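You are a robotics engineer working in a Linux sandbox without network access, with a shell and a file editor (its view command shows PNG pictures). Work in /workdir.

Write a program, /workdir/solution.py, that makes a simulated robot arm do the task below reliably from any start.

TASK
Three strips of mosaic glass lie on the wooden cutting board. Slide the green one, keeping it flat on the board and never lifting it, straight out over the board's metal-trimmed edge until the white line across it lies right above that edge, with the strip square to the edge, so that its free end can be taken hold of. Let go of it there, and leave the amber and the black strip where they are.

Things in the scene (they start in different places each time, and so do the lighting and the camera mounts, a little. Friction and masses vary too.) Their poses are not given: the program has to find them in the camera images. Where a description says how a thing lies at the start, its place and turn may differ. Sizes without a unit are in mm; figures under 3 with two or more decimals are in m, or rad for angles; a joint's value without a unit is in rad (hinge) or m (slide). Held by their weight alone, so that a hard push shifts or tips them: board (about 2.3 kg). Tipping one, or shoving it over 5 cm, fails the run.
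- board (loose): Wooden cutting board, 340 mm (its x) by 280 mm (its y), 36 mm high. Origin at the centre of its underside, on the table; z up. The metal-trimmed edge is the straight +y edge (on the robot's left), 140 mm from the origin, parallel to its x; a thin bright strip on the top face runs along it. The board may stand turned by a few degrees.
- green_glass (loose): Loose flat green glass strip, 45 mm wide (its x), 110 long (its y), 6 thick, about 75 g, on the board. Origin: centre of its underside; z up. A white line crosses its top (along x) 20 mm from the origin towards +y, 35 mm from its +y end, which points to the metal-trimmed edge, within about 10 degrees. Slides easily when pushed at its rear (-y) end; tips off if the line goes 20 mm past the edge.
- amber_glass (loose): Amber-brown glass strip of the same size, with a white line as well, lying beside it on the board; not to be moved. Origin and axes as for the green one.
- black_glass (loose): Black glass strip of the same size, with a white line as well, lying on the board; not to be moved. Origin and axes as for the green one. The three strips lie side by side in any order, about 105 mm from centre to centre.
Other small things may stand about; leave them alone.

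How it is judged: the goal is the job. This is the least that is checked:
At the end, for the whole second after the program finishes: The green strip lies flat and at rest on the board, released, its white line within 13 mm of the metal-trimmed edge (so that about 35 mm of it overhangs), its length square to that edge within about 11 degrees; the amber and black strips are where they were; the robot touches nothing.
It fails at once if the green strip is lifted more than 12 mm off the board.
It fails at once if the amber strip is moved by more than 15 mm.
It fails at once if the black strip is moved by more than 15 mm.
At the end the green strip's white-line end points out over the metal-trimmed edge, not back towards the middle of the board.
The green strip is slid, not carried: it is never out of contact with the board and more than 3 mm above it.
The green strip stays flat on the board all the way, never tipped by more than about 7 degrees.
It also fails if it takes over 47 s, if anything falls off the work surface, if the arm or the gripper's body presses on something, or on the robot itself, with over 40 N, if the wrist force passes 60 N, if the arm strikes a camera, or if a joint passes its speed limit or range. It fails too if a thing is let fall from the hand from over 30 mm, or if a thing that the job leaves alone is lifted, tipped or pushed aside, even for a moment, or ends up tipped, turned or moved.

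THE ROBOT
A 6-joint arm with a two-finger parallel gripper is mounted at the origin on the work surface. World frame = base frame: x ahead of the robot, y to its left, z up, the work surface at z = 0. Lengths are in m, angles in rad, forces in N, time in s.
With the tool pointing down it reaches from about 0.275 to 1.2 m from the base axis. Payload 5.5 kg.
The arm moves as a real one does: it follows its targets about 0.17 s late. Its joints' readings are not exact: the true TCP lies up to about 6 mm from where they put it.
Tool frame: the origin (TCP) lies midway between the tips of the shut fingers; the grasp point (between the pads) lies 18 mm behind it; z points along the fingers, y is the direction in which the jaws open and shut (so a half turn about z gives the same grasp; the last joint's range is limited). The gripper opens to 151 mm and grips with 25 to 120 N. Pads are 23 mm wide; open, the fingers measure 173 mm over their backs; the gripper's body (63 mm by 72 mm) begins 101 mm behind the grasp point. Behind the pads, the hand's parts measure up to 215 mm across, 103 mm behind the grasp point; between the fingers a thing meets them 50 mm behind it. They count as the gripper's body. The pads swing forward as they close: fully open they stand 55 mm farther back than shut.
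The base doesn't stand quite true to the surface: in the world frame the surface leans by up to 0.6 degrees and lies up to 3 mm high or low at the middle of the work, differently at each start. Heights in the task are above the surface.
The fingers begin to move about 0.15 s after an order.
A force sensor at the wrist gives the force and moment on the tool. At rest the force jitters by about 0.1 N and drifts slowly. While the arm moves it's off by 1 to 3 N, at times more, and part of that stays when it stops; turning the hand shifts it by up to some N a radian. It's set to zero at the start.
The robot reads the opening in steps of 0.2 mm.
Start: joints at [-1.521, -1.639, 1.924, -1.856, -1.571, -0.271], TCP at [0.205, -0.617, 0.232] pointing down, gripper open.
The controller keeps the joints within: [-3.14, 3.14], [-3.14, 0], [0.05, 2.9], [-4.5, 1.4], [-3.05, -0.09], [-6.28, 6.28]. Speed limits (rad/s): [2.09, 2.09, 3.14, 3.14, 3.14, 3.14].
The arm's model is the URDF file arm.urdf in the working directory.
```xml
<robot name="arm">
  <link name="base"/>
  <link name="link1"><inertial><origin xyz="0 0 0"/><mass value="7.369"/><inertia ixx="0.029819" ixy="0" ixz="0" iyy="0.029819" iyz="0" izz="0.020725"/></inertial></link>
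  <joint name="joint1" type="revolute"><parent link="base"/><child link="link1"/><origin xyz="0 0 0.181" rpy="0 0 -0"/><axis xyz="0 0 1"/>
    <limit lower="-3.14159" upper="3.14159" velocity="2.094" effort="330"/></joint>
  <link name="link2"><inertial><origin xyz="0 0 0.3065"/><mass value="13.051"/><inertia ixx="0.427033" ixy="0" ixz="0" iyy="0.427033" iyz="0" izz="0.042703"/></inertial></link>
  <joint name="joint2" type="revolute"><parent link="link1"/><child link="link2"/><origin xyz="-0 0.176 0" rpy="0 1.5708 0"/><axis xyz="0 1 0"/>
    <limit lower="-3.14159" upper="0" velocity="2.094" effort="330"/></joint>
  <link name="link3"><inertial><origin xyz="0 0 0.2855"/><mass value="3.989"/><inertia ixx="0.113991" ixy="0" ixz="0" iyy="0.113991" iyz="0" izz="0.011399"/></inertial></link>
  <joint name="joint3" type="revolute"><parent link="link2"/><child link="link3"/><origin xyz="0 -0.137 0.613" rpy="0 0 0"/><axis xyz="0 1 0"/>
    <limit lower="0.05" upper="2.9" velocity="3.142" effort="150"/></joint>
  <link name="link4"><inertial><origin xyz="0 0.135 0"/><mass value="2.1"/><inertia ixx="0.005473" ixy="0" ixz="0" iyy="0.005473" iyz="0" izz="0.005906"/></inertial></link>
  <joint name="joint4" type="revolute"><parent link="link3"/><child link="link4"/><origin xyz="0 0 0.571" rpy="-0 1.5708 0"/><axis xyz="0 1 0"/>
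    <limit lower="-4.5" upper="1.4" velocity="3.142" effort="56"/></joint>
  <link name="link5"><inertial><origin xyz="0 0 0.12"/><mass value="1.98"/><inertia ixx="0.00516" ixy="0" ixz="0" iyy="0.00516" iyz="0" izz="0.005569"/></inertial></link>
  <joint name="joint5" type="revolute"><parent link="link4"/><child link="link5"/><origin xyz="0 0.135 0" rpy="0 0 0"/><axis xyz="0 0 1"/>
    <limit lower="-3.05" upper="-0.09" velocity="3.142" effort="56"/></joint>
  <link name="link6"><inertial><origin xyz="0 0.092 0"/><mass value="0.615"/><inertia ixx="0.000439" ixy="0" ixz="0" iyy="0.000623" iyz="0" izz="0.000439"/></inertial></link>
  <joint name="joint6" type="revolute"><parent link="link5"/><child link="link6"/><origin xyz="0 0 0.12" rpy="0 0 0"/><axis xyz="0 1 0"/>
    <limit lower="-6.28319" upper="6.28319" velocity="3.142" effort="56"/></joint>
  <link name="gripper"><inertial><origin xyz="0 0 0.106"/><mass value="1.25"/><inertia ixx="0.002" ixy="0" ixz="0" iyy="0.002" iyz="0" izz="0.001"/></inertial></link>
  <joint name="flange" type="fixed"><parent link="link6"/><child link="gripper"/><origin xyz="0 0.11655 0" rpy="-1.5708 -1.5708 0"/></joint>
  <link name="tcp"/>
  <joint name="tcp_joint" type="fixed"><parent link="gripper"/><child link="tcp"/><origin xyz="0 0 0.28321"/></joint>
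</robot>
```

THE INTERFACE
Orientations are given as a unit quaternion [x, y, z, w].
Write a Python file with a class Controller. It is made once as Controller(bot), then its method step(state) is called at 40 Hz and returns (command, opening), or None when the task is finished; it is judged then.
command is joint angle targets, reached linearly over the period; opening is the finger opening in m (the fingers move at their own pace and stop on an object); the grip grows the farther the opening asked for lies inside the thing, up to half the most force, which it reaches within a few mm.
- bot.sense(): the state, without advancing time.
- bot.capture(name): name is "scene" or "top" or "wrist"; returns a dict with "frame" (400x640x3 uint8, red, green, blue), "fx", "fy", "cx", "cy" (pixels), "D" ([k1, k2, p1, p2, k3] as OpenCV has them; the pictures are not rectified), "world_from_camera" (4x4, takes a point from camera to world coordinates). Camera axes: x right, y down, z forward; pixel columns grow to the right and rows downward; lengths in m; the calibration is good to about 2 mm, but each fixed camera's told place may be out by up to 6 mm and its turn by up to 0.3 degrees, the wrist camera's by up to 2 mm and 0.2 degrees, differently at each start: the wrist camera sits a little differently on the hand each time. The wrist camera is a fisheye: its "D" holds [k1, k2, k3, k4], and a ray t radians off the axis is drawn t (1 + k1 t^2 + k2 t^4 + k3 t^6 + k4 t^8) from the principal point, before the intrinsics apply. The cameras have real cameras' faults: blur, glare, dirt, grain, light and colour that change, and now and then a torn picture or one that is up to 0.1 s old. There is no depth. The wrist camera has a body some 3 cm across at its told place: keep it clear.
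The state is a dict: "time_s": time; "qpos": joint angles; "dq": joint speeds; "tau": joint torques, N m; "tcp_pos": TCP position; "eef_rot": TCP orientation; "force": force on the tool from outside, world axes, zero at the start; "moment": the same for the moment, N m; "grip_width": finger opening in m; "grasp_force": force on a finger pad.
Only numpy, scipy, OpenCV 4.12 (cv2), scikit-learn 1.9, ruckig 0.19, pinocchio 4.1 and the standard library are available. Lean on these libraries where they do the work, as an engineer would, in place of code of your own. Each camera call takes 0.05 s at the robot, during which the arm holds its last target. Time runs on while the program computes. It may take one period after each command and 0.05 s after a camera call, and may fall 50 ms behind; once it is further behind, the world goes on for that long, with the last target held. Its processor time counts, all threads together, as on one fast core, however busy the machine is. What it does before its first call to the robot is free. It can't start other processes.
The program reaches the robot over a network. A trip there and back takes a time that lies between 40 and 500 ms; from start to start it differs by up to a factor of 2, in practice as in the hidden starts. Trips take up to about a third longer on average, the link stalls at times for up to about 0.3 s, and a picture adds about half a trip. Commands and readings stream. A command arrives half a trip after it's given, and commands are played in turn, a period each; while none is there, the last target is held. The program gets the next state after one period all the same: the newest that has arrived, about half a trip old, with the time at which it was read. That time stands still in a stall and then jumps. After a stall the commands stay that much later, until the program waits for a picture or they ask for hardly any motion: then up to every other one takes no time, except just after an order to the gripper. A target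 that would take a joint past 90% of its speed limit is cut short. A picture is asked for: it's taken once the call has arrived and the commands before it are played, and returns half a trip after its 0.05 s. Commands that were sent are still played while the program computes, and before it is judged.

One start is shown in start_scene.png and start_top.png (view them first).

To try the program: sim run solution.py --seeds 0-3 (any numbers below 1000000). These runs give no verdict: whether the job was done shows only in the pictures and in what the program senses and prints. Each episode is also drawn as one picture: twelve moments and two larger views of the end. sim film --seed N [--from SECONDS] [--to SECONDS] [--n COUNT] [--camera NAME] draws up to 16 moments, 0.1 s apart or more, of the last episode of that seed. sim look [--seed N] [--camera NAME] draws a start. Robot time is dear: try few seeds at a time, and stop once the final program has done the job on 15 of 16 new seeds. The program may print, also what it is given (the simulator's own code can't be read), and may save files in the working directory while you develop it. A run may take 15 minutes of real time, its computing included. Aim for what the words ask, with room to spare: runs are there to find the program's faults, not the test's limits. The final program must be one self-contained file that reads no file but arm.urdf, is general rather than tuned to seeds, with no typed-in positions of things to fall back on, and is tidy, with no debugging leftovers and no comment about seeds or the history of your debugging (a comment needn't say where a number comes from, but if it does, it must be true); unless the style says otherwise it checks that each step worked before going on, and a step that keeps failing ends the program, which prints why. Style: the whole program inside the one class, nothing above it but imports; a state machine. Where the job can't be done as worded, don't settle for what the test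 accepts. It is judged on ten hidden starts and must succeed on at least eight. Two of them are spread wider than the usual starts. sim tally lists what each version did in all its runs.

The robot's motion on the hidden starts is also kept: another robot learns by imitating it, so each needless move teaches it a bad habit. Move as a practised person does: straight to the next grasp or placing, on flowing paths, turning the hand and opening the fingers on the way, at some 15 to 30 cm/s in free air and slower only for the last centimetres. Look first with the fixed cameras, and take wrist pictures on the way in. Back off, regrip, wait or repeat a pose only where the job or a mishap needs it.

```bash
cd /workdir; ls -la; sim --help; cat arm.urdf | head -5; nproc
```

View /workdir/start_scene.png

View /workdir/start_top.png

```text
total 604
drwxr-xr-x  3 agent agent   4096 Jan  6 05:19 .
drwxr-xr-x 23 root  root    4096 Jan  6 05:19 ..
-rw-r--r--  1 agent agent   2863 Jan  1  1970 arm.urdf
drwxr-xr-x  2 agent agent   4096 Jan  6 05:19 pics
-rw-r--r--  1 agent agent 361729 Jan  1  1970 start_scene.png
-rw-r--r--  1 agent agent 235547 Jan  1  1970 start_top.png
usage: sim [-h] {run,look,film,tally} ...

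positional arguments:
  {run,look,film,tally}

options:
  -h, --help            show this help message and exit
<robot name="arm">
  <link name="base"/>
  <link name="link1"><inertial><origin xyz="0 0 0"/><mass value="7.369"/><inertia ixx="0.029819" ixy="0" ixz="0" iyy="0.029819" iyz="0" izz="0.020725"/></inertial></link>
  <joint name="joint1" type="revolute"><parent link="base"/><child link="link1"/><origin xyz="0 0 0.181" rpy="0 0 -0"/><axis xyz="0 0 1"/>
    <limit lower="-3.14159" upper="3.14159" velocity="2.094" effort="330"/></joint>
4
```

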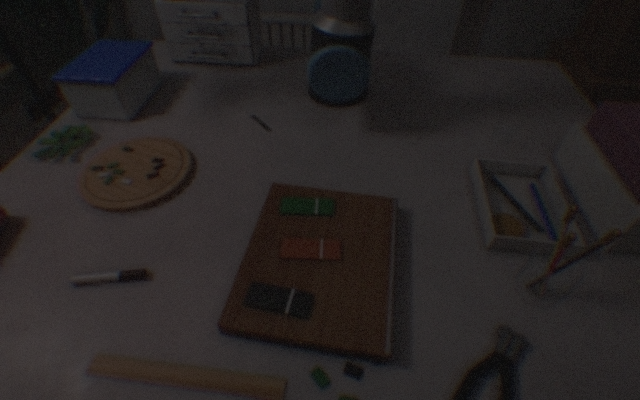

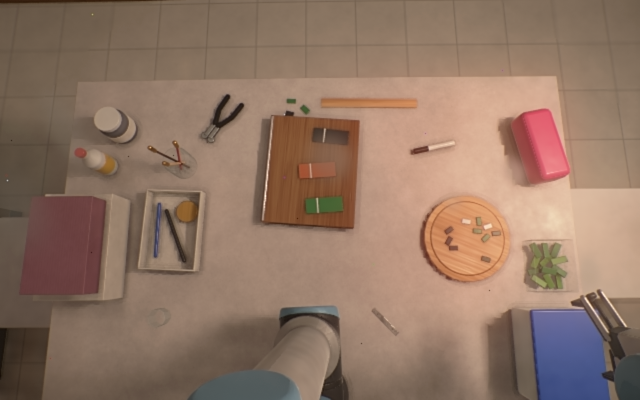

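```bash
cd /workdir; for c in run look film tally; do sim $c --help; done; ls pics; sim look --seed 1; sim look --seed 2 --camera wrist; ls pics; python3 -c "import matplotlib; print(matplotlib.__version__)"
```

```text
usage: sim run [-h] [--seeds SEEDS] [--film] program

positional arguments:
  program

options:
  -h, --help     show this help message and exit
  --seeds SEEDS
  --film
usage: sim look [-h] [--seed SEED] [--camera CAMERA]

options:
  -h, --help       show this help message and exit
  --seed SEED
  --camera CAMERA
usage: sim film [-h] [--seed SEED] [--from START] [--to STOP] [--n N]
                [--camera CAMERA]

options:
  -h, --help       show this help message and exit
  --seed SEED
  --from START
  --to STOP
  --n N
  --camera CAMERA
usage: sim tally [-h] [program]

positional arguments:
  program

options:
  -h, --help  show this help message and exit
picture: /workdir/pics/look_1.png
picture: /workdir/pics/look_2.png
look_1.png
look_2.png
Traceback (most recent call last):
  File "<string>", line 1, in <module>
    import matplotlib; print(matplotlib.__version__)
    ^^^^^^^^^^^^^^^^^
ModuleNotFoundError: No module named 'matplotlib'
```

View /workdir/pics/look_1.png

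View /workdir/pics/look_2.png

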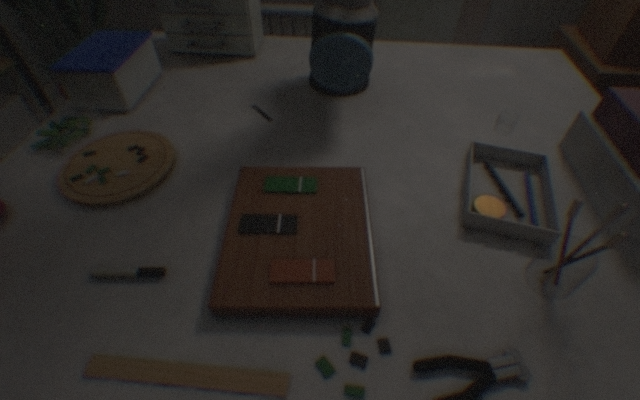

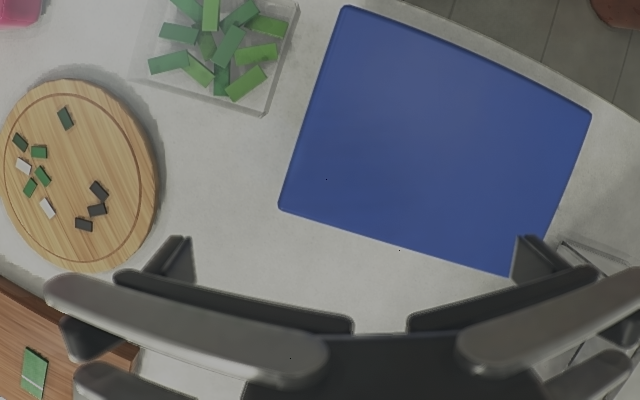

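```bash
cd /workdir; mkdir -p data; cat > probe0.py <<'E'
import numpy as np, pickle, glob, time
class Controller:
    def __init__(s, bot):
        s.bot=bot
    def step(s, st):
        out={'st':st,'caps':[]}
        for n in ['top','scene','top','wrist']:
            c=s.bot.capture(n); out['caps'].append((n,c)); print(n, s.bot.sense()['time_s'])
        pickle.dump(out,open('/workdir/data/p0_%d.pkl'%time.time_ns(),'wb'))
        np.set_printoptions(precision=4,suppress=True)
        return None
E
time sim run probe0.py --seeds 0-7; ls data; python3 - <<'E'
import pickle,glob,numpy as np
np.set_printoptions(precision=4,suppress=True)
for f in sorted(glob.glob('data/p0*'))[:2]:
    d=pickle.load(open(f,'rb')); print(d['st'])
    for n,c in d['caps']: print(n,{k:v for k,v in c.items() if k!='frame'})
E
```

```text
seed 0: ran (1.99 s)
  peaks (forces smoothed over 0.04 s; joint_speed as a share of its limit): {'wrist_N': 0.04, 'joint_speed': 0.0}
  printed:
    top 0.1333
    scene 0.2667
    top 0.475
    wrist 0.65
seed 1: ran (2.09 s)
  peaks (forces smoothed over 0.04 s; joint_speed as a share of its limit): {'wrist_N': 0.06, 'joint_speed': 0.0}
  printed:
    top 0.15
    scene 0.3333
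    top 0.5417
    wrist 0.7333
seed 2: ran (1.87 s)
  peaks (forces smoothed over 0.04 s; joint_speed as a share of its limit): {'wrist_N': 0.03, 'joint_speed': 0.0}
  printed:
    top 0.1083
    scene 0.25
    top 0.4
    wrist 0.55
seed 3: ran (2.15 s)
  peaks (forces smoothed over 0.04 s; joint_speed as a share of its limit): {'wrist_N': 0.03, 'joint_speed': 0.0}
  printed:
    top 0.1583
    scene 0.3583
    top 0.5667
    wrist 0.8
seed 4: ran (2.18 s)
  peaks (forces smoothed over 0.04 s; joint_speed as a share of its limit): {'wrist_N': 0.05, 'joint_speed': 0.0}
  printed:
    top 0.15
    scene 0.375
    top 0.5917
    wrist 0.8167
seed 5: ran (1.98 s)
  peaks (forces smoothed over 0.04 s; joint_speed as a share of its limit): {'wrist_N': 0.03, 'joint_speed': 0.0}
  printed:
    top 0.1417
    scene 0.3
    top 0.4667
    wrist 0.6417
seed 6: ran (2.13 s)
  peaks (forces smoothed over 0.04 s; joint_speed as a share of its limit): {'wrist_N': 0.05, 'joint_speed': 0.0}
  printed:
    top 0.15
    scene 0.3833
    top 0.5917
    wrist 0.7833
seed 7: ran (2.04 s)
  peaks (forces smoothed over 0.04 s; joint_speed as a share of its limit): {'wrist_N': 0.04, 'joint_speed': 0.0}
  printed:
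    top 0.1417
    scene 0.325
    top 0.5083
    wrist 0.7
8 run
p0_1799212900038089313.pkl
p0_1799212900241243361.pkl
p0_1799212900512141974.pkl
p0_1799212901225629312.pkl
p0_1799212904153635737.pkl
p0_1799212904767654491.pkl
p0_1799212904810086648.pkl
p0_1799212905207826994.pkl
{'time_s': 0.0, 'qpos': array([-1.521 , -1.6387,  1.9242, -1.8563, -1.5708, -0.271 ]), 'dq': array([-0.0005,  0.0006, -0.0011, -0.0002,  0.0017,  0.0012]), 'tau': array([  0.3663, -40.0877, -47.2687,  -4.5557,   0.0442,   0.0168]), 'tcp_pos': array([ 0.205 , -0.6169,  0.232 ]), 'eef_rot': array([ 0.811 , -0.5851,  0.    ,  0.    ]), 'force': array([0., 0., 0.]), 'moment': array([0.0125, 0.0083, 0.0047]), 'grasp_force': 0.0, 'grip_width': 0.150849}
top {'fx': 392.58, 'fy': 392.03, 'cx': 317.79, 'cy': 199.69, 'D': array([-0.0553,  0.0612, -0.0003,  0.0012, -0.0208]), 'world_from_camera': array([[-0.0419, -0.9807,  0.1908,  0.3488],
       [-0.9991,  0.0427,  0.0002, -0.0157],
       [-0.0083, -0.1906, -0.9816,  1.1976],
       [ 0.    ,  0.    ,  0.    ,  1.    ]])}
scene {'fx': 358.1666666666667, 'fy': 358.00000000000006, 'cx': 320.3333333333333, 'cy': 199.83333333333334, 'D': array([-0.028 ,  0.0185,  0.    ,  0.    ,  0.    ]), 'world_from_camera': array([[-0.0938,  0.7243, -0.6831,  1.054 ],
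       [ 0.9956,  0.0734, -0.0589,  0.0365],
       [ 0.0075, -0.6856, -0.728 ,  0.5647],
       [ 0.    ,  0.    ,  0.    ,  1.    ]])}
top {'fx': 392.58, 'fy': 392.03, 'cx': 317.79, 'cy': 199.69, 'D': array([-0.0553,  0.0612, -0.0003,  0.0012, -0.0208]), 'world_from_camera': array([[-0.0419, -0.9807,  0.1908,  0.3488],
       [-0.9991,  0.0427,  0.0002, -0.0157],
       [-0.0083, -0.1906, -0.9816,  1.1976],
       [ 0.    ,  0.    ,  0.    ,  1.    ]])}
wrist {'fx': 419.3, 'fy': 419.0, 'cx': 319.5, 'cy': 199.5, 'D': array([-0.012,  0.   ,  0.   ,  0.   ]), 'world_from_camera': array([[-0.949 , -0.3009, -0.0939,  0.2457],
       [-0.3152,  0.9053,  0.2847, -0.6887],
       [-0.0006,  0.2998, -0.954 ,  0.4547],
       [ 0.    ,  0.    ,  0.    ,  1.    ]])}
{'time_s': 0.0, 'qpos': array([-1.521 , -1.6387,  1.9242, -1.8563, -1.5708, -0.271 ]), 'dq': array([-0.0005, -0.0007,  0.0008,  0.001 ,  0.0009, -0.0011]), 'tau': array([ -0.2931, -39.516 , -47.3876,  -4.5809,  -0.0063,  -0.013 ]), 'tcp_pos': array([ 0.205 , -0.6168,  0.232 ]), 'eef_rot': array([ 0.811 , -0.5851, -0.    , -0.    ]), 'force': array([0., 0., 0.]), 'moment': array([-0.0002,  0.0018,  0.0014]), 'grasp_force': 0.0, 'grip_width': 0.150849}
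top {'fx': 392.58, 'fy': 392.03, 'cx': 317.79, 'cy': 199.69, 'D': array([-0.0553,  0.0612, -0.0003,  0.0012, -0.0208]), 'world_from_camera': array([[ 0.0143, -0.9805,  0.1961,  0.3482],
       [-0.9997, -0.0182, -0.0178, -0.0077],
       [ 0.021 , -0.1958, -0.9804,  1.2003],
       [ 0.    ,  0.    ,  0.    ,  1.    ]])}
scene {'fx': 358.1666666666667, 'fy': 358.00000000000006, 'cx': 320.3333333333333, 'cy': 199.83333333333334, 'D': array([-0.028 ,  0.0185,  0.    ,  0.    ,  0.    ]), 'world_from_camera': array([[-0.1712,  0.7338, -0.6574,  1.0648],
       [ 0.9852,  0.1221, -0.1203,  0.0596],
       [-0.008 , -0.6683, -0.7439,  0.5939],
       [ 0.    ,  0.    ,  0.    ,  1.    ]])}
top {'fx': 392.58, 'fy': 392.03, 'cx': 317.79, 'cy': 199.69, 'D': array([-0.0553,  0.0612, -0.0003,  0.0012, -0.0208]), 'world_from_camera': array([[ 0.0143, -0.9805,  0.1961,  0.3482],
       [-0.9997, -0.0182, -0.0178, -0.0077],
       [ 0.021 , -0.1958, -0.9804,  1.2003],
       [ 0.    ,  0.    ,  0.    ,  1.    ]])}
wrist {'fx': 419.3, 'fy': 419.0, 'cx': 319.5, 'cy': 199.5, 'D': array([-0.012,  0.   ,  0.   ,  0.   ]), 'world_from_camera': array([[-0.949 , -0.3009, -0.0939,  0.2457],
       [-0.3152,  0.9053,  0.2847, -0.6887],
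       [-0.0006,  0.2998, -0.954 ,  0.4547],
       [ 0.    ,  0.    ,  0.    ,  1.    ]])}

real	0m8.809s
user	0m0.025s
sys	0m0.000s
```

```bash
cd /workdir; cat > mont.py <<'E'
import pickle,glob,numpy as np,cv2
from scipy.spatial.transform import Rotation as R
np.set_printoptions(precision=4,suppress=True)
ims=[]
for f in sorted(glob.glob('data/p0*')):
    d=pickle.load(open(f,'rb'))
    ims.append(cv2.resize(d['caps'][0][1]['frame'][70:270,210:410,::-1],None,fx=2,fy=2,interpolation=cv2.INTER_CUBIC))
cv2.imwrite('pics/m.png',np.vstack([np.hstack(ims[:4]),np.hstack(ims[4:8])]))
T=np.eye(4);T[:3,:3]=R.from_quat(d['st']['eef_rot']).as_matrix();T[:3,3]=d['st']['tcp_pos']
print(T);print(np.linalg.inv(T)@d['caps'][3][1]['world_from_camera'])
E
python3 mont.py
```

View /workdir/pics/m.png

```text
[[ 0.3153 -0.949   0.      0.205 ]
 [-0.949  -0.3153 -0.     -0.6169]
 [ 0.      0.     -1.      0.232 ]
 [ 0.      0.      0.      1.    ]]
[[-0.0001 -0.954  -0.2998  0.081 ]
 [ 1.      0.0001 -0.0006 -0.016 ]
 [ 0.0006 -0.2998  0.954  -0.2227]
 [ 0.      0.      0.      1.    ]]
```

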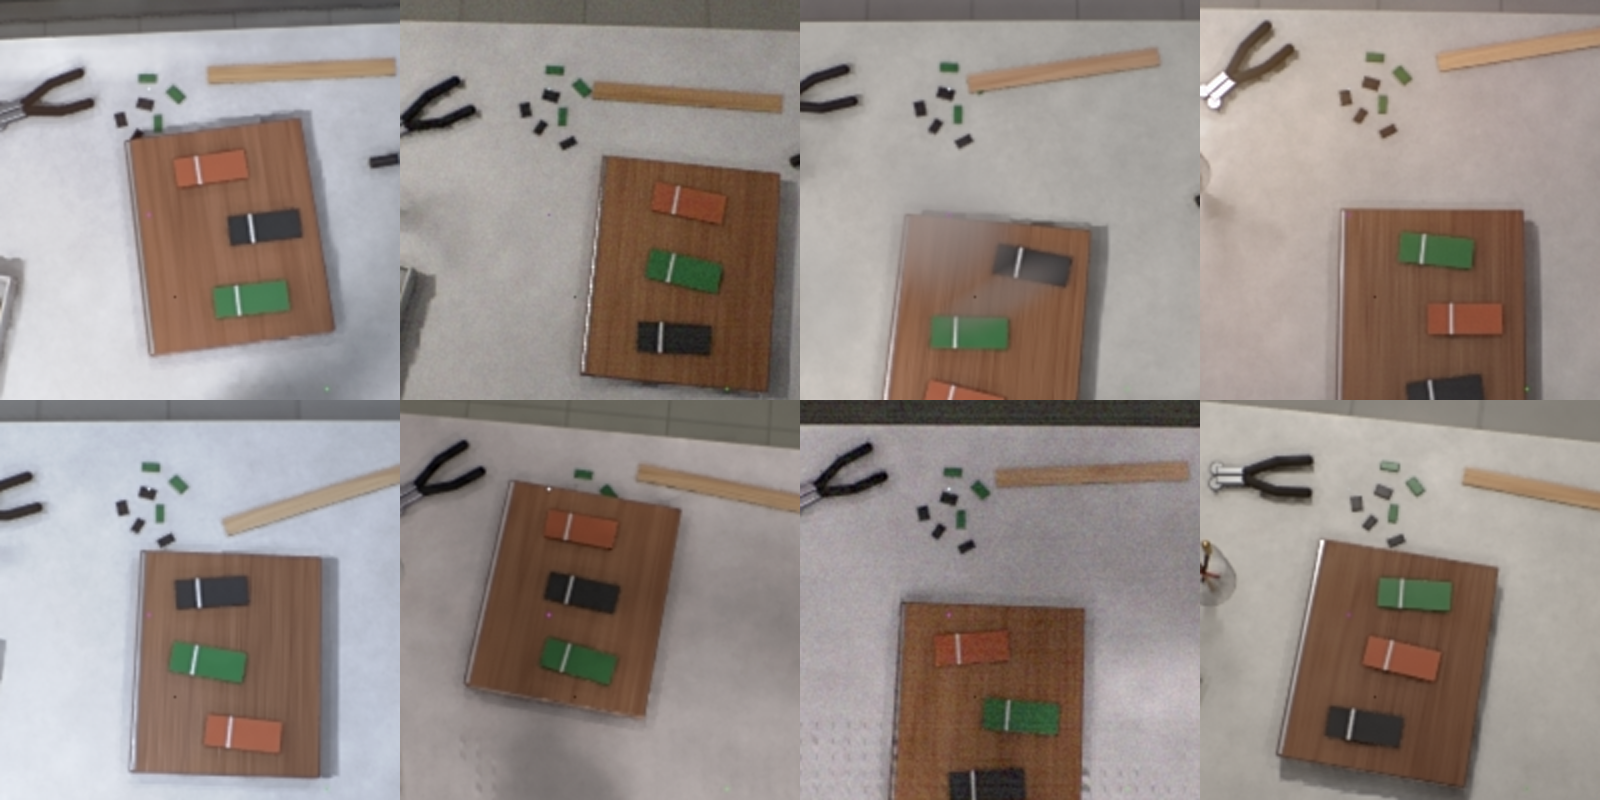

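```bash
cd /workdir; cat > orth.py <<'E'
import pickle,glob,numpy as np,cv2
def proj(c,P):
    T=np.linalg.inv(c['world_from_camera']); p=P@T[:3,:3].T+T[:3,3]
    K=np.array([[c['fx'],0,c['cx']],[0,c['fy'],c['cy']],[0,0,1]])
    if len(c['D'])==4: return cv2.fisheye.projectPoints(p.reshape(-1,1,3),np.zeros(3),np.zeros(3),K,c['D'])[0].reshape(P.shape[:-1]+(2,))
    return cv2.projectPoints(p.reshape(-1,1,3),np.zeros(3),np.zeros(3),K,c['D'])[0].reshape(P.shape[:-1]+(2,))
def orth(c,x0,x1,y0,y1,r,z):
    X,Y=np.meshgrid(np.arange(x1,x0,-r),np.arange(y1,y0,-r),indexing='ij')
    uv=proj(c,np.stack([X,Y,X*0+z],-1)).astype('f4')
    return cv2.remap(c['frame'],uv,None,cv2.INTER_CUBIC)
if __name__=='__main__':
    ims=[];im2=[]
    for f in sorted(glob.glob('data/p0*')):
        d=pickle.load(open(f,'rb'))
        ims.append(orth(d['caps'][0][1],0.3,0.9,-0.25,0.25,0.00125,0.036)[...,::-1])
        im2.append(cv2.convertScaleAbs(orth(d['caps'][1][1],0.3,0.9,-0.25,0.25,0.00125,0.036)[...,::-1],alpha=2))
    cv2.imwrite('pics/m.png',np.vstack([np.hstack(ims[:4]),np.hstack(ims[4:8])]))
    cv2.imwrite('pics/m2.png',np.vstack([np.hstack(im2[:4]),np.hstack(im2[4:8])]))
E
python3 orth.py
```

View /workdir/pics/m.png

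View /workdir/pics/m2.png

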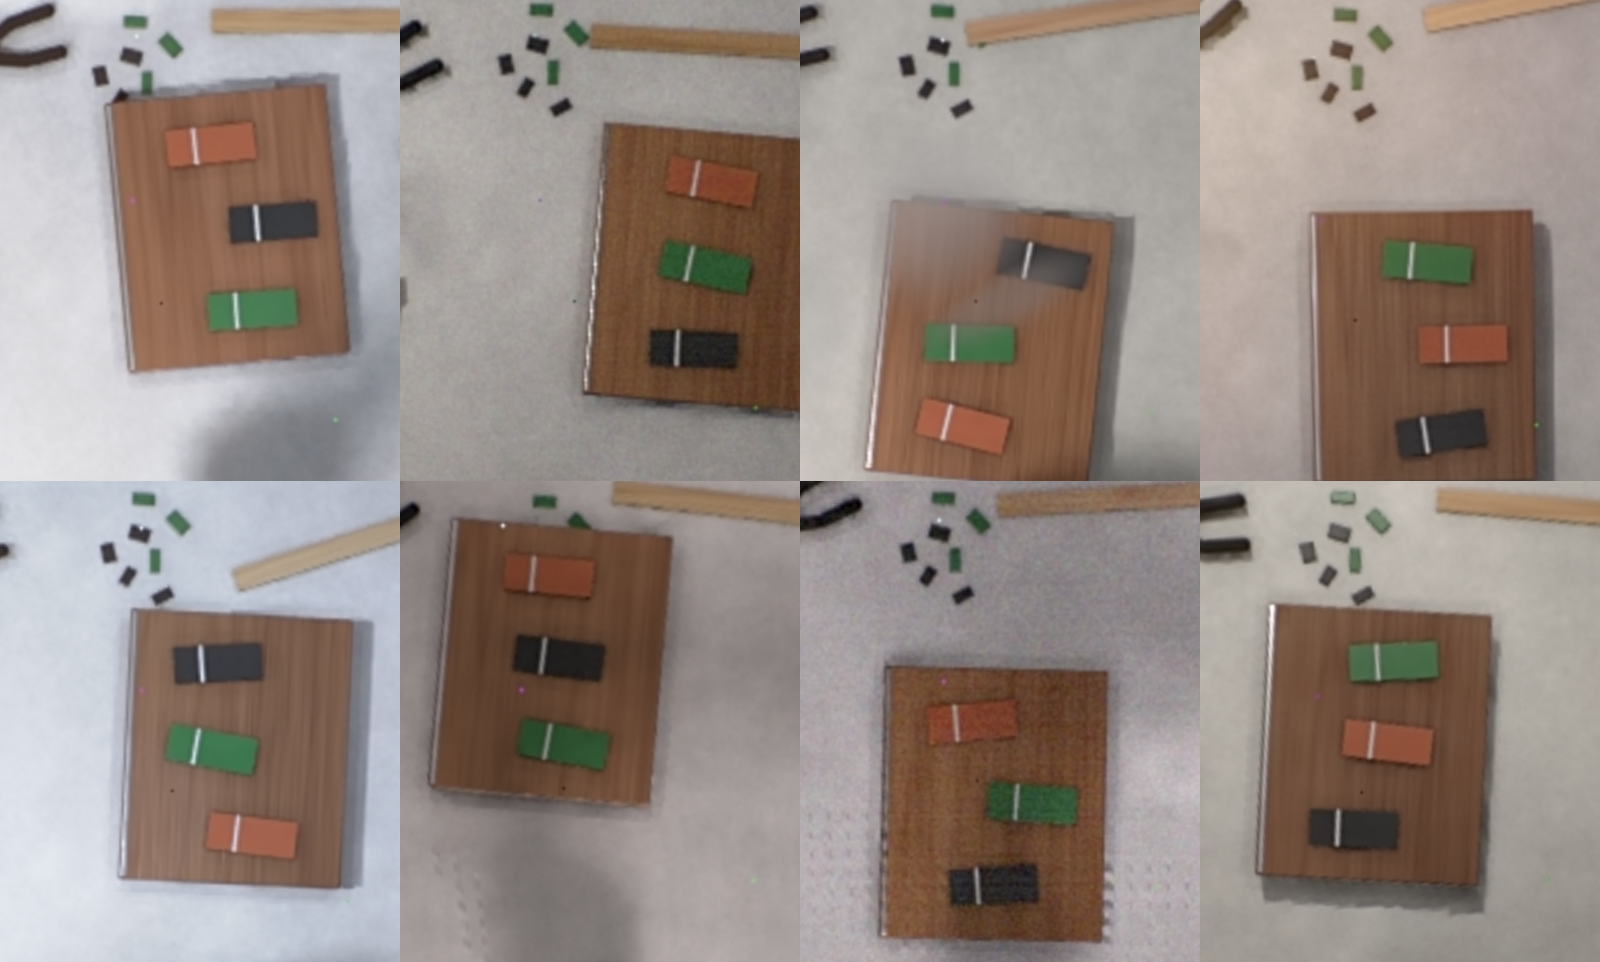

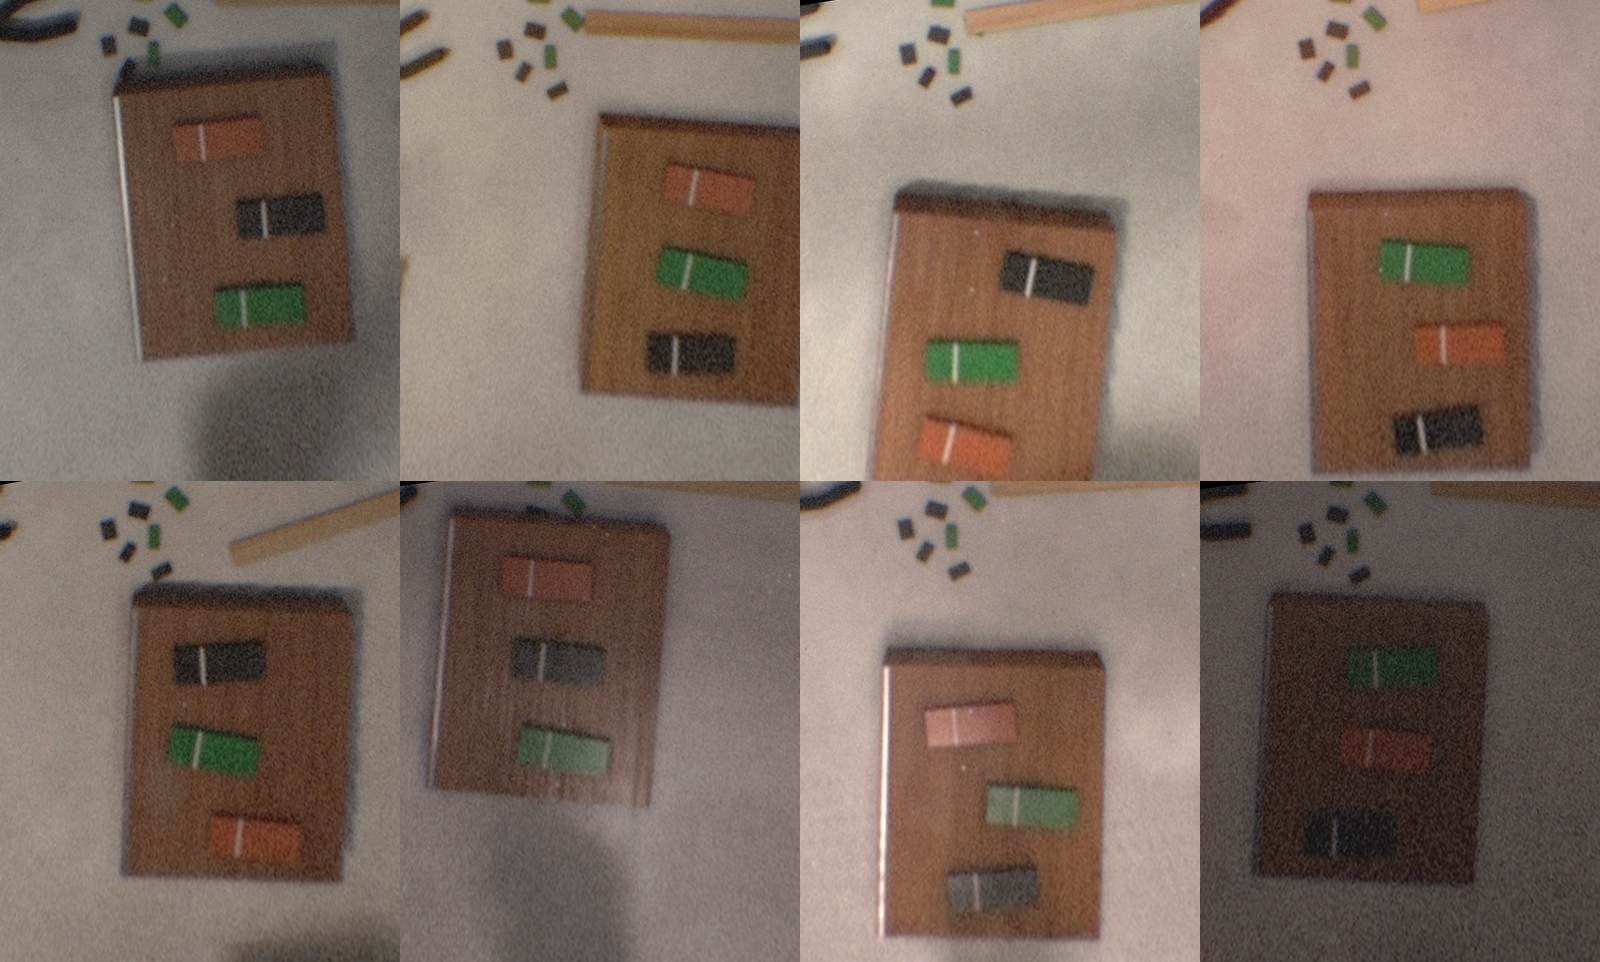

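```bash
cd /workdir; cat > solution.py <<'E'
from collections import deque

import cv2
import numpy as np
import pinocchio as pin
from ruckig import InputParameter, Ruckig, Trajectory
from scipy.interpolate import BPoly
from scipy.optimize import least_squares
from scipy.spatial.transform import Rotation


class Controller:
    """Pushes the green strip out over the board's trimmed edge with two fingertips.

    States: survey -> aim -> touch -> push -> gauge -> withdraw -> verify -> done.
    Each state is a method that may queue a motion and returns the next state,
    which runs once that motion has been sent.

    Poses are (x, y, z, yaw). For the board and the strip that is the centre of the
    top face; for the hand it is the TCP, pointing down. At equal yaw all three have
    the same forward direction: the things' +y, the hand's camera side.
    """

    DT = 0.025

    BOARD_HALF = (0.170, 0.140)
    BOARD_HEIGHT = 0.036
    STRIP_HALF = (0.0225, 0.055)
    STRIP_HEIGHT = 0.006
    LINE_Y = 0.020

    GREEN = (-1.0, 1.0, 0.0)
    WOOD = (1.0, 0.0, -1.0)

    OPENING = 0.018
    PAD_HALF = 0.0115
    GAP = 0.009
    HOVER = 0.040

    def __init__(self, bot):
        cv2.setNumThreads(1)
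        self.model = pin.buildModelFromUrdf("arm.urdf")
        self.data = self.model.createData()
        self.tcp = self.model.getFrameId("tcp")
        self.bot = bot
        self.state = self.survey
        self.path = deque()
        self.q = self.hand = self.now = None
        self.board = self.strip = None

    def step(self, state):
        self.now = state
        if self.q is None:
            self.q = np.array(state["qpos"], float)
            side = Rotation.from_quat(state["eef_rot"]).as_matrix()[:, 0]
            self.hand = np.r_[state["tcp_pos"], np.arctan2(side[1], side[0]) - np.pi / 2]
        while not self.path:
            if self.state is None:
                return None
            self.state = self.state()
        self.hand = self.path.popleft()
        self.q = self.joints(self.hand)
        return self.q, self.OPENING

    # ---------------------------------------------------------------- states

    def survey(self):
        shot = self.bot.capture("top")
        self.board, self.strip = self.find_layout(shot)
        print(self.board, self.strip)
        goal = self.behind(self.strip, self.GAP, self.HOVER)
        over = goal.copy()
        over[2] = self.hand[2]
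        self.follow(self.curve([self.hand, over, goal]), 0.30, 0.6)
        return self.aim

    def aim(self):
        shot = self.bot.capture("wrist")
        print(self.fit(shot, self.strip, self.STRIP_HALF, self.GREEN, (0.015, 0.004, 0.003), True))
        self.path.extend([self.hand] * 20)
        return self.aim2

    def aim2(self):
        shot = self.bot.capture("wrist")
        self.strip, q = self.fit(shot, self.strip, self.STRIP_HALF, self.GREEN, (0.015, 0.004, 0.003), True)
        print(self.strip, q)
        self.follow(self.curve([self.hand, self.behind(self.strip, self.GAP, 0.008)]), 0.1, 0.5)
        self.f0 = None
        return self.touch

    def touch(self):
        if self.f0 is None:
            self.f0 = self.now["force"][2]
        if self.now["force"][2] - self.f0 > 6 or self.hand[2] < self.strip[2] - 0.014:
            self.level = self.now["tcp_pos"][2]
            self.path.extend([self.hand] * 15)
            return self.push
        self.path.append(self.hand - [0, 0, 0.006 * self.DT, 0])
        return self.touch

    def push(self):
        up = self.hand.copy(); up[2] = self.level + 0.003
        self.follow(self.curve([self.hand, up]), 0.01, 0.5)
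        self.path.extend([up] * 15)
        return self.push2

    def push2(self):
        self.bot.capture("wrist")
        d = self.BOARD_HALF[1] - self.local(self.board, self.place(self.strip, [0, self.LINE_Y]))[1]
        end = self.hand.copy(); end[:3] = self.place(self.hand, [0, d + self.GAP - 0.005])
        self.follow(self.curve([self.hand, end]), 0.06, 0.2)
        self.path.extend([end] * 15)
        return self.gauge

    def gauge(self):
        self.bot.capture("wrist")
        b = self.hand.copy(); b[:3] = self.place(self.hand, [0, -0.015])
        self.follow(self.curve([self.hand, b, b + [0, 0, 0.06, 0]]), 0.15, 0.5)
        return self.verify

    def verify(self):
        self.bot.capture("wrist")
        self.bot.capture("top")
        self.bot.capture("scene")
        return None

    # -------------------------------------------------------------- geometry

    @staticmethod
    def place(pose, xy):
        """World points of points given in the horizontal plane of a pose."""
        return pose[:3] + np.asarray(xy) @ pin.rpy.rpyToMatrix(0.0, 0.0, pose[3]).T[:2]

    @staticmethod
    def local(pose, points):
        """Horizontal coordinates of world points in the frame of a pose."""
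        return (points - pose[:3]) @ pin.rpy.rpyToMatrix(0.0, 0.0, pose[3])[:, :2]

    def behind(self, strip, gap, height):
        point = self.place(strip, [0, -self.STRIP_HALF[1] - self.PAD_HALF - gap])
        return np.r_[point[:2], strip[2] - self.STRIP_HEIGHT + height, strip[3]]

    # ---------------------------------------------------------------- motion

    def joints(self, hand):
        goal = pin.SE3(pin.rpy.rpyToMatrix(np.pi, 0.0, hand[3] + np.pi / 2), hand[:3])
        q = self.q.copy()
        for _ in range(10):
            pin.framesForwardKinematics(self.model, self.data, q)
            error = pin.log6(self.data.oMf[self.tcp].actInv(goal)).vector
            if np.linalg.norm(error) < 1e-6:
                break
            q += np.linalg.solve(pin.computeFrameJacobian(self.model, self.data, q, self.tcp), error)
        return q

    @staticmethod
    def curve(controls):
        return BPoly(np.array(controls)[:, None], [0, 1])(np.linspace(0, 1, 200))

    def follow(self, poses, speed, acceleration, end_speed=0.0):
        steps = np.linalg.norm(np.diff(poses, axis=0) * [1, 1, 1, 0.1], axis=1)
        arc = np.r_[0, np.cumsum(steps)]
        request, timing = InputParameter(1), Trajectory(1)
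        request.current_position, request.target_position = [0.0], [arc[-1]]
        request.target_velocity = [end_speed]
        request.max_velocity, request.max_acceleration = [speed], [acceleration]
        request.max_jerk = [6 * acceleration]
        Ruckig(1).calculate(request, timing)
        count = max(1, int(np.ceil(timing.duration / self.DT)))
        along = [timing.at_time(t)[0][0] for t in np.linspace(0, timing.duration, count + 1)[1:]]
        self.path.extend(np.stack([np.interp(along, arc, axis) for axis in poses.T], axis=1))

    # ---------------------------------------------------------------- vision

    @staticmethod
    def sample(shot, points):
        """Colours seen at a 2-D array of world points; NaN outside the picture."""
        pose = np.asarray(shot["world_from_camera"])
        seen = ((points - pose[:3, 3]) @ pose[:3, :3]).reshape(-1, 1, 3)
        matrix = np.array([[shot["fx"], 0, shot["cx"]], [0, shot["fy"], shot["cy"]], [0, 0, 1]])
        lens = cv2.fisheye if len(shot["D"]) == 4 else cv2
        pixels = lens.projectPoints(seen, np.zeros(3), np.zeros(3), matrix, np.asarray(shot["D"], float))[0]
        pixels = pixels.reshape(*points.shape[:2], 2).astype(np.float32)
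        return cv2.remap(shot["frame"].astype(np.float32), pixels, None, cv2.INTER_LINEAR,
                         borderValue=(np.nan,) * 3)

    def search(self, shot, frame, extent, cell, half, colour, rim):
        xs, ys = (np.arange(-e, e, cell) for e in extent)
        grid = np.stack(np.meshgrid(xs, ys, indexing="ij"), axis=-1)
        rgb = self.sample(shot, self.place(frame, grid))
        tint = np.nan_to_num(rgb @ colour / (rgb.sum(axis=2) + 20)).astype(np.float32)
        reach = int((np.hypot(*half) + rim) / cell) + 1
        offsets = np.stack(np.mgrid[-reach:reach + 1, -reach:reach + 1, 0:1], axis=-1)[:, :, 0] * cell
        best = -np.inf, None
        for yaw in np.radians(np.arange(-30, 31, 3)):
            outside = (np.abs(self.local(np.r_[0, 0, 0, yaw], offsets)) - half).max(axis=2)
            inner = (outside < 0) & (outside > -2 * rim)
            outer = (outside > 0) & (outside < rim)
            score = cv2.filter2D(tint, -1, inner / inner.sum() - outer / outer.sum())
            index = np.unravel_index(score.argmax(), score.shape)
            if score[index] > best[0]:
                best = score[index], np.r_[self.place(frame, grid[index]), frame[3] + yaw]
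        return best[1], best[0]

    def fit(self, shot, pose, half, colour, reaches, free_height=False):
        eye = np.asarray(shot["world_from_camera"])[:3, 3]
        normals = np.repeat([[1, 0], [-1, 0], [0, 1], [0, -1]], 24, axis=0)
        spread = np.tile(np.linspace(-0.8, 0.8, 24), 4)[:, None]
        outline = (normals + spread * np.abs(normals[:, ::-1])) * half
        free = [0, 1, 2, 3] if free_height else [0, 1, 3]
        pose = pose.copy()
        for reach in reaches:
            offsets = np.arange(-reach - 0.003, reach + 0.003, 0.0005)
            probes = self.place(pose, outline[:, None] + normals[:, None] * offsets[:, None])
            profile = cv2.GaussianBlur(self.sample(shot, probes) @ colour, (9, 1), 2.0)
            drop = np.nan_to_num(-np.gradient(profile, axis=1))
            peak = drop.argmax(axis=1)
            good = drop.max(axis=1) > 0.3 * np.percentile(drop.max(axis=1), 75)
            rays = probes[np.arange(len(peak)), peak][good] - eye

            def misfit(values):
                trial = pose.copy()
                trial[free] = values
                points = eye + rays * (trial[2] - eye[2]) / rays[:, 2:]
                return ((self.local(trial, points) - outline[good]) * normals[good]).sum(axis=1)

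            result = least_squares(misfit, pose[free], loss="soft_l1", f_scale=0.0005, max_nfev=20)
            pose[free] = result.x
        return pose, np.sum(np.abs(result.fun) < 0.002) / len(outline)

    def find_layout(self, shot):
        table = np.array([0.6, 0.0, self.BOARD_HEIGHT, 0.0])
        board, s1 = self.search(shot, table, (0.5, 0.55), 0.006, self.BOARD_HALF, self.WOOD, 0.02)
        board, q1 = self.fit(shot, board, self.BOARD_HALF, self.WOOD, (0.015, 0.005))
        strip, s2 = self.search(shot, board + [0, 0, self.STRIP_HEIGHT, 0], self.BOARD_HALF, 0.003,
                                self.STRIP_HALF, self.GREEN, 0.012)
        strip, q2 = self.fit(shot, strip, self.STRIP_HALF, self.GREEN, (0.006, 0.004))
        print(s1, q1, s2, q2)
        return board, strip
E
cat > off.py <<'E'
import pickle,glob,numpy as np,time
np.set_printoptions(precision=4,suppress=True)
from solution import Controller
c=Controller(None)
for f in sorted(glob.glob('data/p0*')):
    d=pickle.load(open(f,'rb'))
    for n,s in d['caps'][:3]:
        t=time.time(); b,g=c.find_layout(s); print('   ',n,b,g,c.local(b,g[:3]),np.degrees(g[3]-b[3]).round(1),round(time.time()-t,3))
E
OMP_NUM_THREADS=1 python3 off.py
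cat > mk.sh <<'E'
#!/bin/bash
# builds dev.py = solution.py + logging wrapper
sed 's/^class Controller:/class Base:/' solution.py > dev.py
cat >> dev.py <<'P'

import pickle, time as _t
np.set_printoptions(precision=4, suppress=True, linewidth=160)
class Spy:
    def __init__(s, bot, log): s.b, s.log = bot, log
    def sense(s): return s.b.sense()
    def capture(s, n):
        c = s.b.capture(n); s.log['caps'].append((n, c, s.b.sense(), s.owner.state.__name__)); return c
class Controller(Base):
    def __init__(s, bot):
        s.log = {'caps': [], 'st': []}
        spy = Spy(bot, s.log); spy.owner = s
        super().__init__(spy)
        s._last = None
    def step(s, st):
        out = super().step(st)
        name = getattr(s.state, '__name__', None)
        s.log['st'].append((st, s.hand.copy(), name))
        if name != s._last: print('%.2f next %s' % (st['time_s'], name), 'board', s.board, 'strip', s.strip); s._last = name
        if out is None:
            s.log['extra'] = [(n, s.bot.b.capture(n)) for n in ('top', 'scene', 'wrist')]
            s.log['board'], s.log['strip'] = s.board, s.strip
            f = '/workdir/data/r_%d.pkl' % _t.time_ns(); print(f)
            pickle.dump(s.log, open(f, 'wb'))
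        return out
P
E
chmod +x mk.sh
```

```text
0.1615305 0.3541666666666667 0.21580312 1.0
    top [ 0.6155 -0.0378  0.036   0.0911] [ 0.5127 -0.0648  0.042   0.0594] [-0.1049 -0.0175] -1.8 0.1
0.11380979 0.17708333333333334 0.17439169 0.78125
    scene [ 0.6297 -0.0465  0.036   0.0906] [ 0.5243 -0.073   0.042   0.0748] [-0.1074 -0.0168] -0.9 0.089
0.16158848 0.375 0.2162644 1.0
    top [ 0.6154 -0.0379  0.036   0.0902] [ 0.5127 -0.0648  0.042   0.0612] [-0.1048 -0.0175] -1.7 0.084
0.1869141 0.4583333333333333 0.26143667 1.0
    top [ 0.5663 -0.1335  0.036  -0.0856] [ 0.5655 -0.1304  0.042  -0.2218] [-0.001  0.003] -7.8 0.084
0.14565973 0.6458333333333334 0.19180888 0.8958333333333334
    scene [ 0.5759 -0.1216  0.036  -0.0833] [ 0.564  -0.126   0.042  -0.2157] [-0.0115 -0.0054] -7.6 0.081
0.1880537 0.4791666666666667 0.26348695 0.9895833333333334
    top [ 0.5663 -0.1336  0.036  -0.0826] [ 0.5654 -0.1306  0.042  -0.217 ] [-0.0012  0.0029] -7.7 0.083
0.13297725 0.625 0.1903346 1.0
    top [ 0.4686  0.0135  0.036  -0.1034] [ 0.4708  0.038   0.042  -0.033 ] [-0.0004  0.0246] 4.0 0.083
0.119233586 0.3958333333333333 0.1910144 0.6979166666666666
    scene [ 0.4554  0.0062  0.036  -0.0924] [ 0.455   0.036   0.042  -0.0482] [-0.0032  0.0296] 2.5 0.089
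0.13301791 0.625 0.19016181 1.0
    top [ 0.4685  0.0136  0.036  -0.1021] [ 0.4708  0.038   0.042  -0.0324] [-0.0003  0.0245] 4.0 0.087
0.13887407 0.46875 0.20492256 1.0
    top [ 0.4673 -0.0328  0.036   0.0143] [ 0.5716 -0.0335  0.042  -0.0789] [ 0.1043 -0.0021] -5.3 0.087
0.118552536 0.3125 0.18471517 0.8645833333333334
    scene [ 0.4889 -0.0268  0.036   0.0147] [ 0.5773 -0.0287  0.042  -0.0657] [ 0.0884 -0.0031] -4.6 0.086
0.13921994 0.40625 0.20559174 1.0
    top [ 0.4673 -0.0328  0.036   0.0119] [ 0.5716 -0.0336  0.042  -0.0807] [ 0.1043 -0.002 ] -5.3 0.085
0.13791992 0.15625 0.21296561 1.0
    top [ 0.565  -0.0484  0.036  -0.0489] [ 0.5637 -0.0143  0.042  -0.1861] [-0.0029  0.034 ] -7.9 0.086
0.13193205 0.22916666666666666 0.202603 0.8125
    scene [ 0.5732 -0.0533  0.036  -0.0332] [ 0.5678 -0.0159  0.042  -0.1613] [-0.0067  0.0372] -7.3 0.084
0.13791487 0.20833333333333334 0.21262752 1.0
    top [ 0.5651 -0.0484  0.036  -0.0482] [ 0.5637 -0.0144  0.042  -0.1878] [-0.0031  0.0339] -8.0 0.088
0.15611707 0.3645833333333333 0.23921715 1.0
    top [ 0.674   0.058   0.036  -0.0873] [ 0.5703  0.0459  0.042  -0.1842] [-0.1023 -0.021 ] -5.5 0.084
0.0861716 0.7395833333333334 0.07470446 0.59375
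    scene [ 0.676   0.0657  0.036  -0.0824] [ 0.5681  0.0466  0.042  -0.1679] [-0.1059 -0.0279] -4.9 0.088
0.1565565 0.3645833333333333 0.23900546 1.0
    top [ 0.6739  0.0581  0.036  -0.0873] [ 0.5703  0.0461  0.042  -0.1812] [-0.1021 -0.0209] -5.4 0.084
0.19246571 0.4583333333333333 0.24303259 1.0
    top [ 0.4963  0.0047  0.036  -0.0222] [ 0.4969 -0.0399  0.042  -0.0679] [ 0.0016 -0.0446] -2.6 0.083
0.09422531 0.5833333333333334 0.10081892 0.59375
    scene [ 0.5041  0.0123  0.036  -0.0015] [ 0.5005 -0.0377  0.042  -0.0744] [-0.0035 -0.05  ] -4.2 0.085
0.18920392 0.46875 0.24021001 1.0
    top [ 0.4964  0.0049  0.036  -0.0196] [ 0.4969 -0.0399  0.042  -0.0715] [ 0.0014 -0.0447] -3.0 0.082
0.14392784 0.3854166666666667 0.18811397 0.9791666666666666
    top [ 0.5699  0.0287  0.036  -0.0553] [0.673  0.0084 0.042  0.041 ] [ 0.1041 -0.0146] 5.5 0.084
0.07008277 0.2604166666666667 0.12286023 0.7395833333333334
    scene [ 0.581   0.0338  0.036  -0.0482] [0.6717 0.0111 0.042  0.0528] [ 0.0916 -0.0183] 5.8 0.084
0.14387693 0.375 0.18748772 0.9895833333333334
    top [ 0.57    0.0287  0.036  -0.0499] [0.6732 0.0085 0.042  0.0405] [ 0.1041 -0.0151] 5.2 0.083
```

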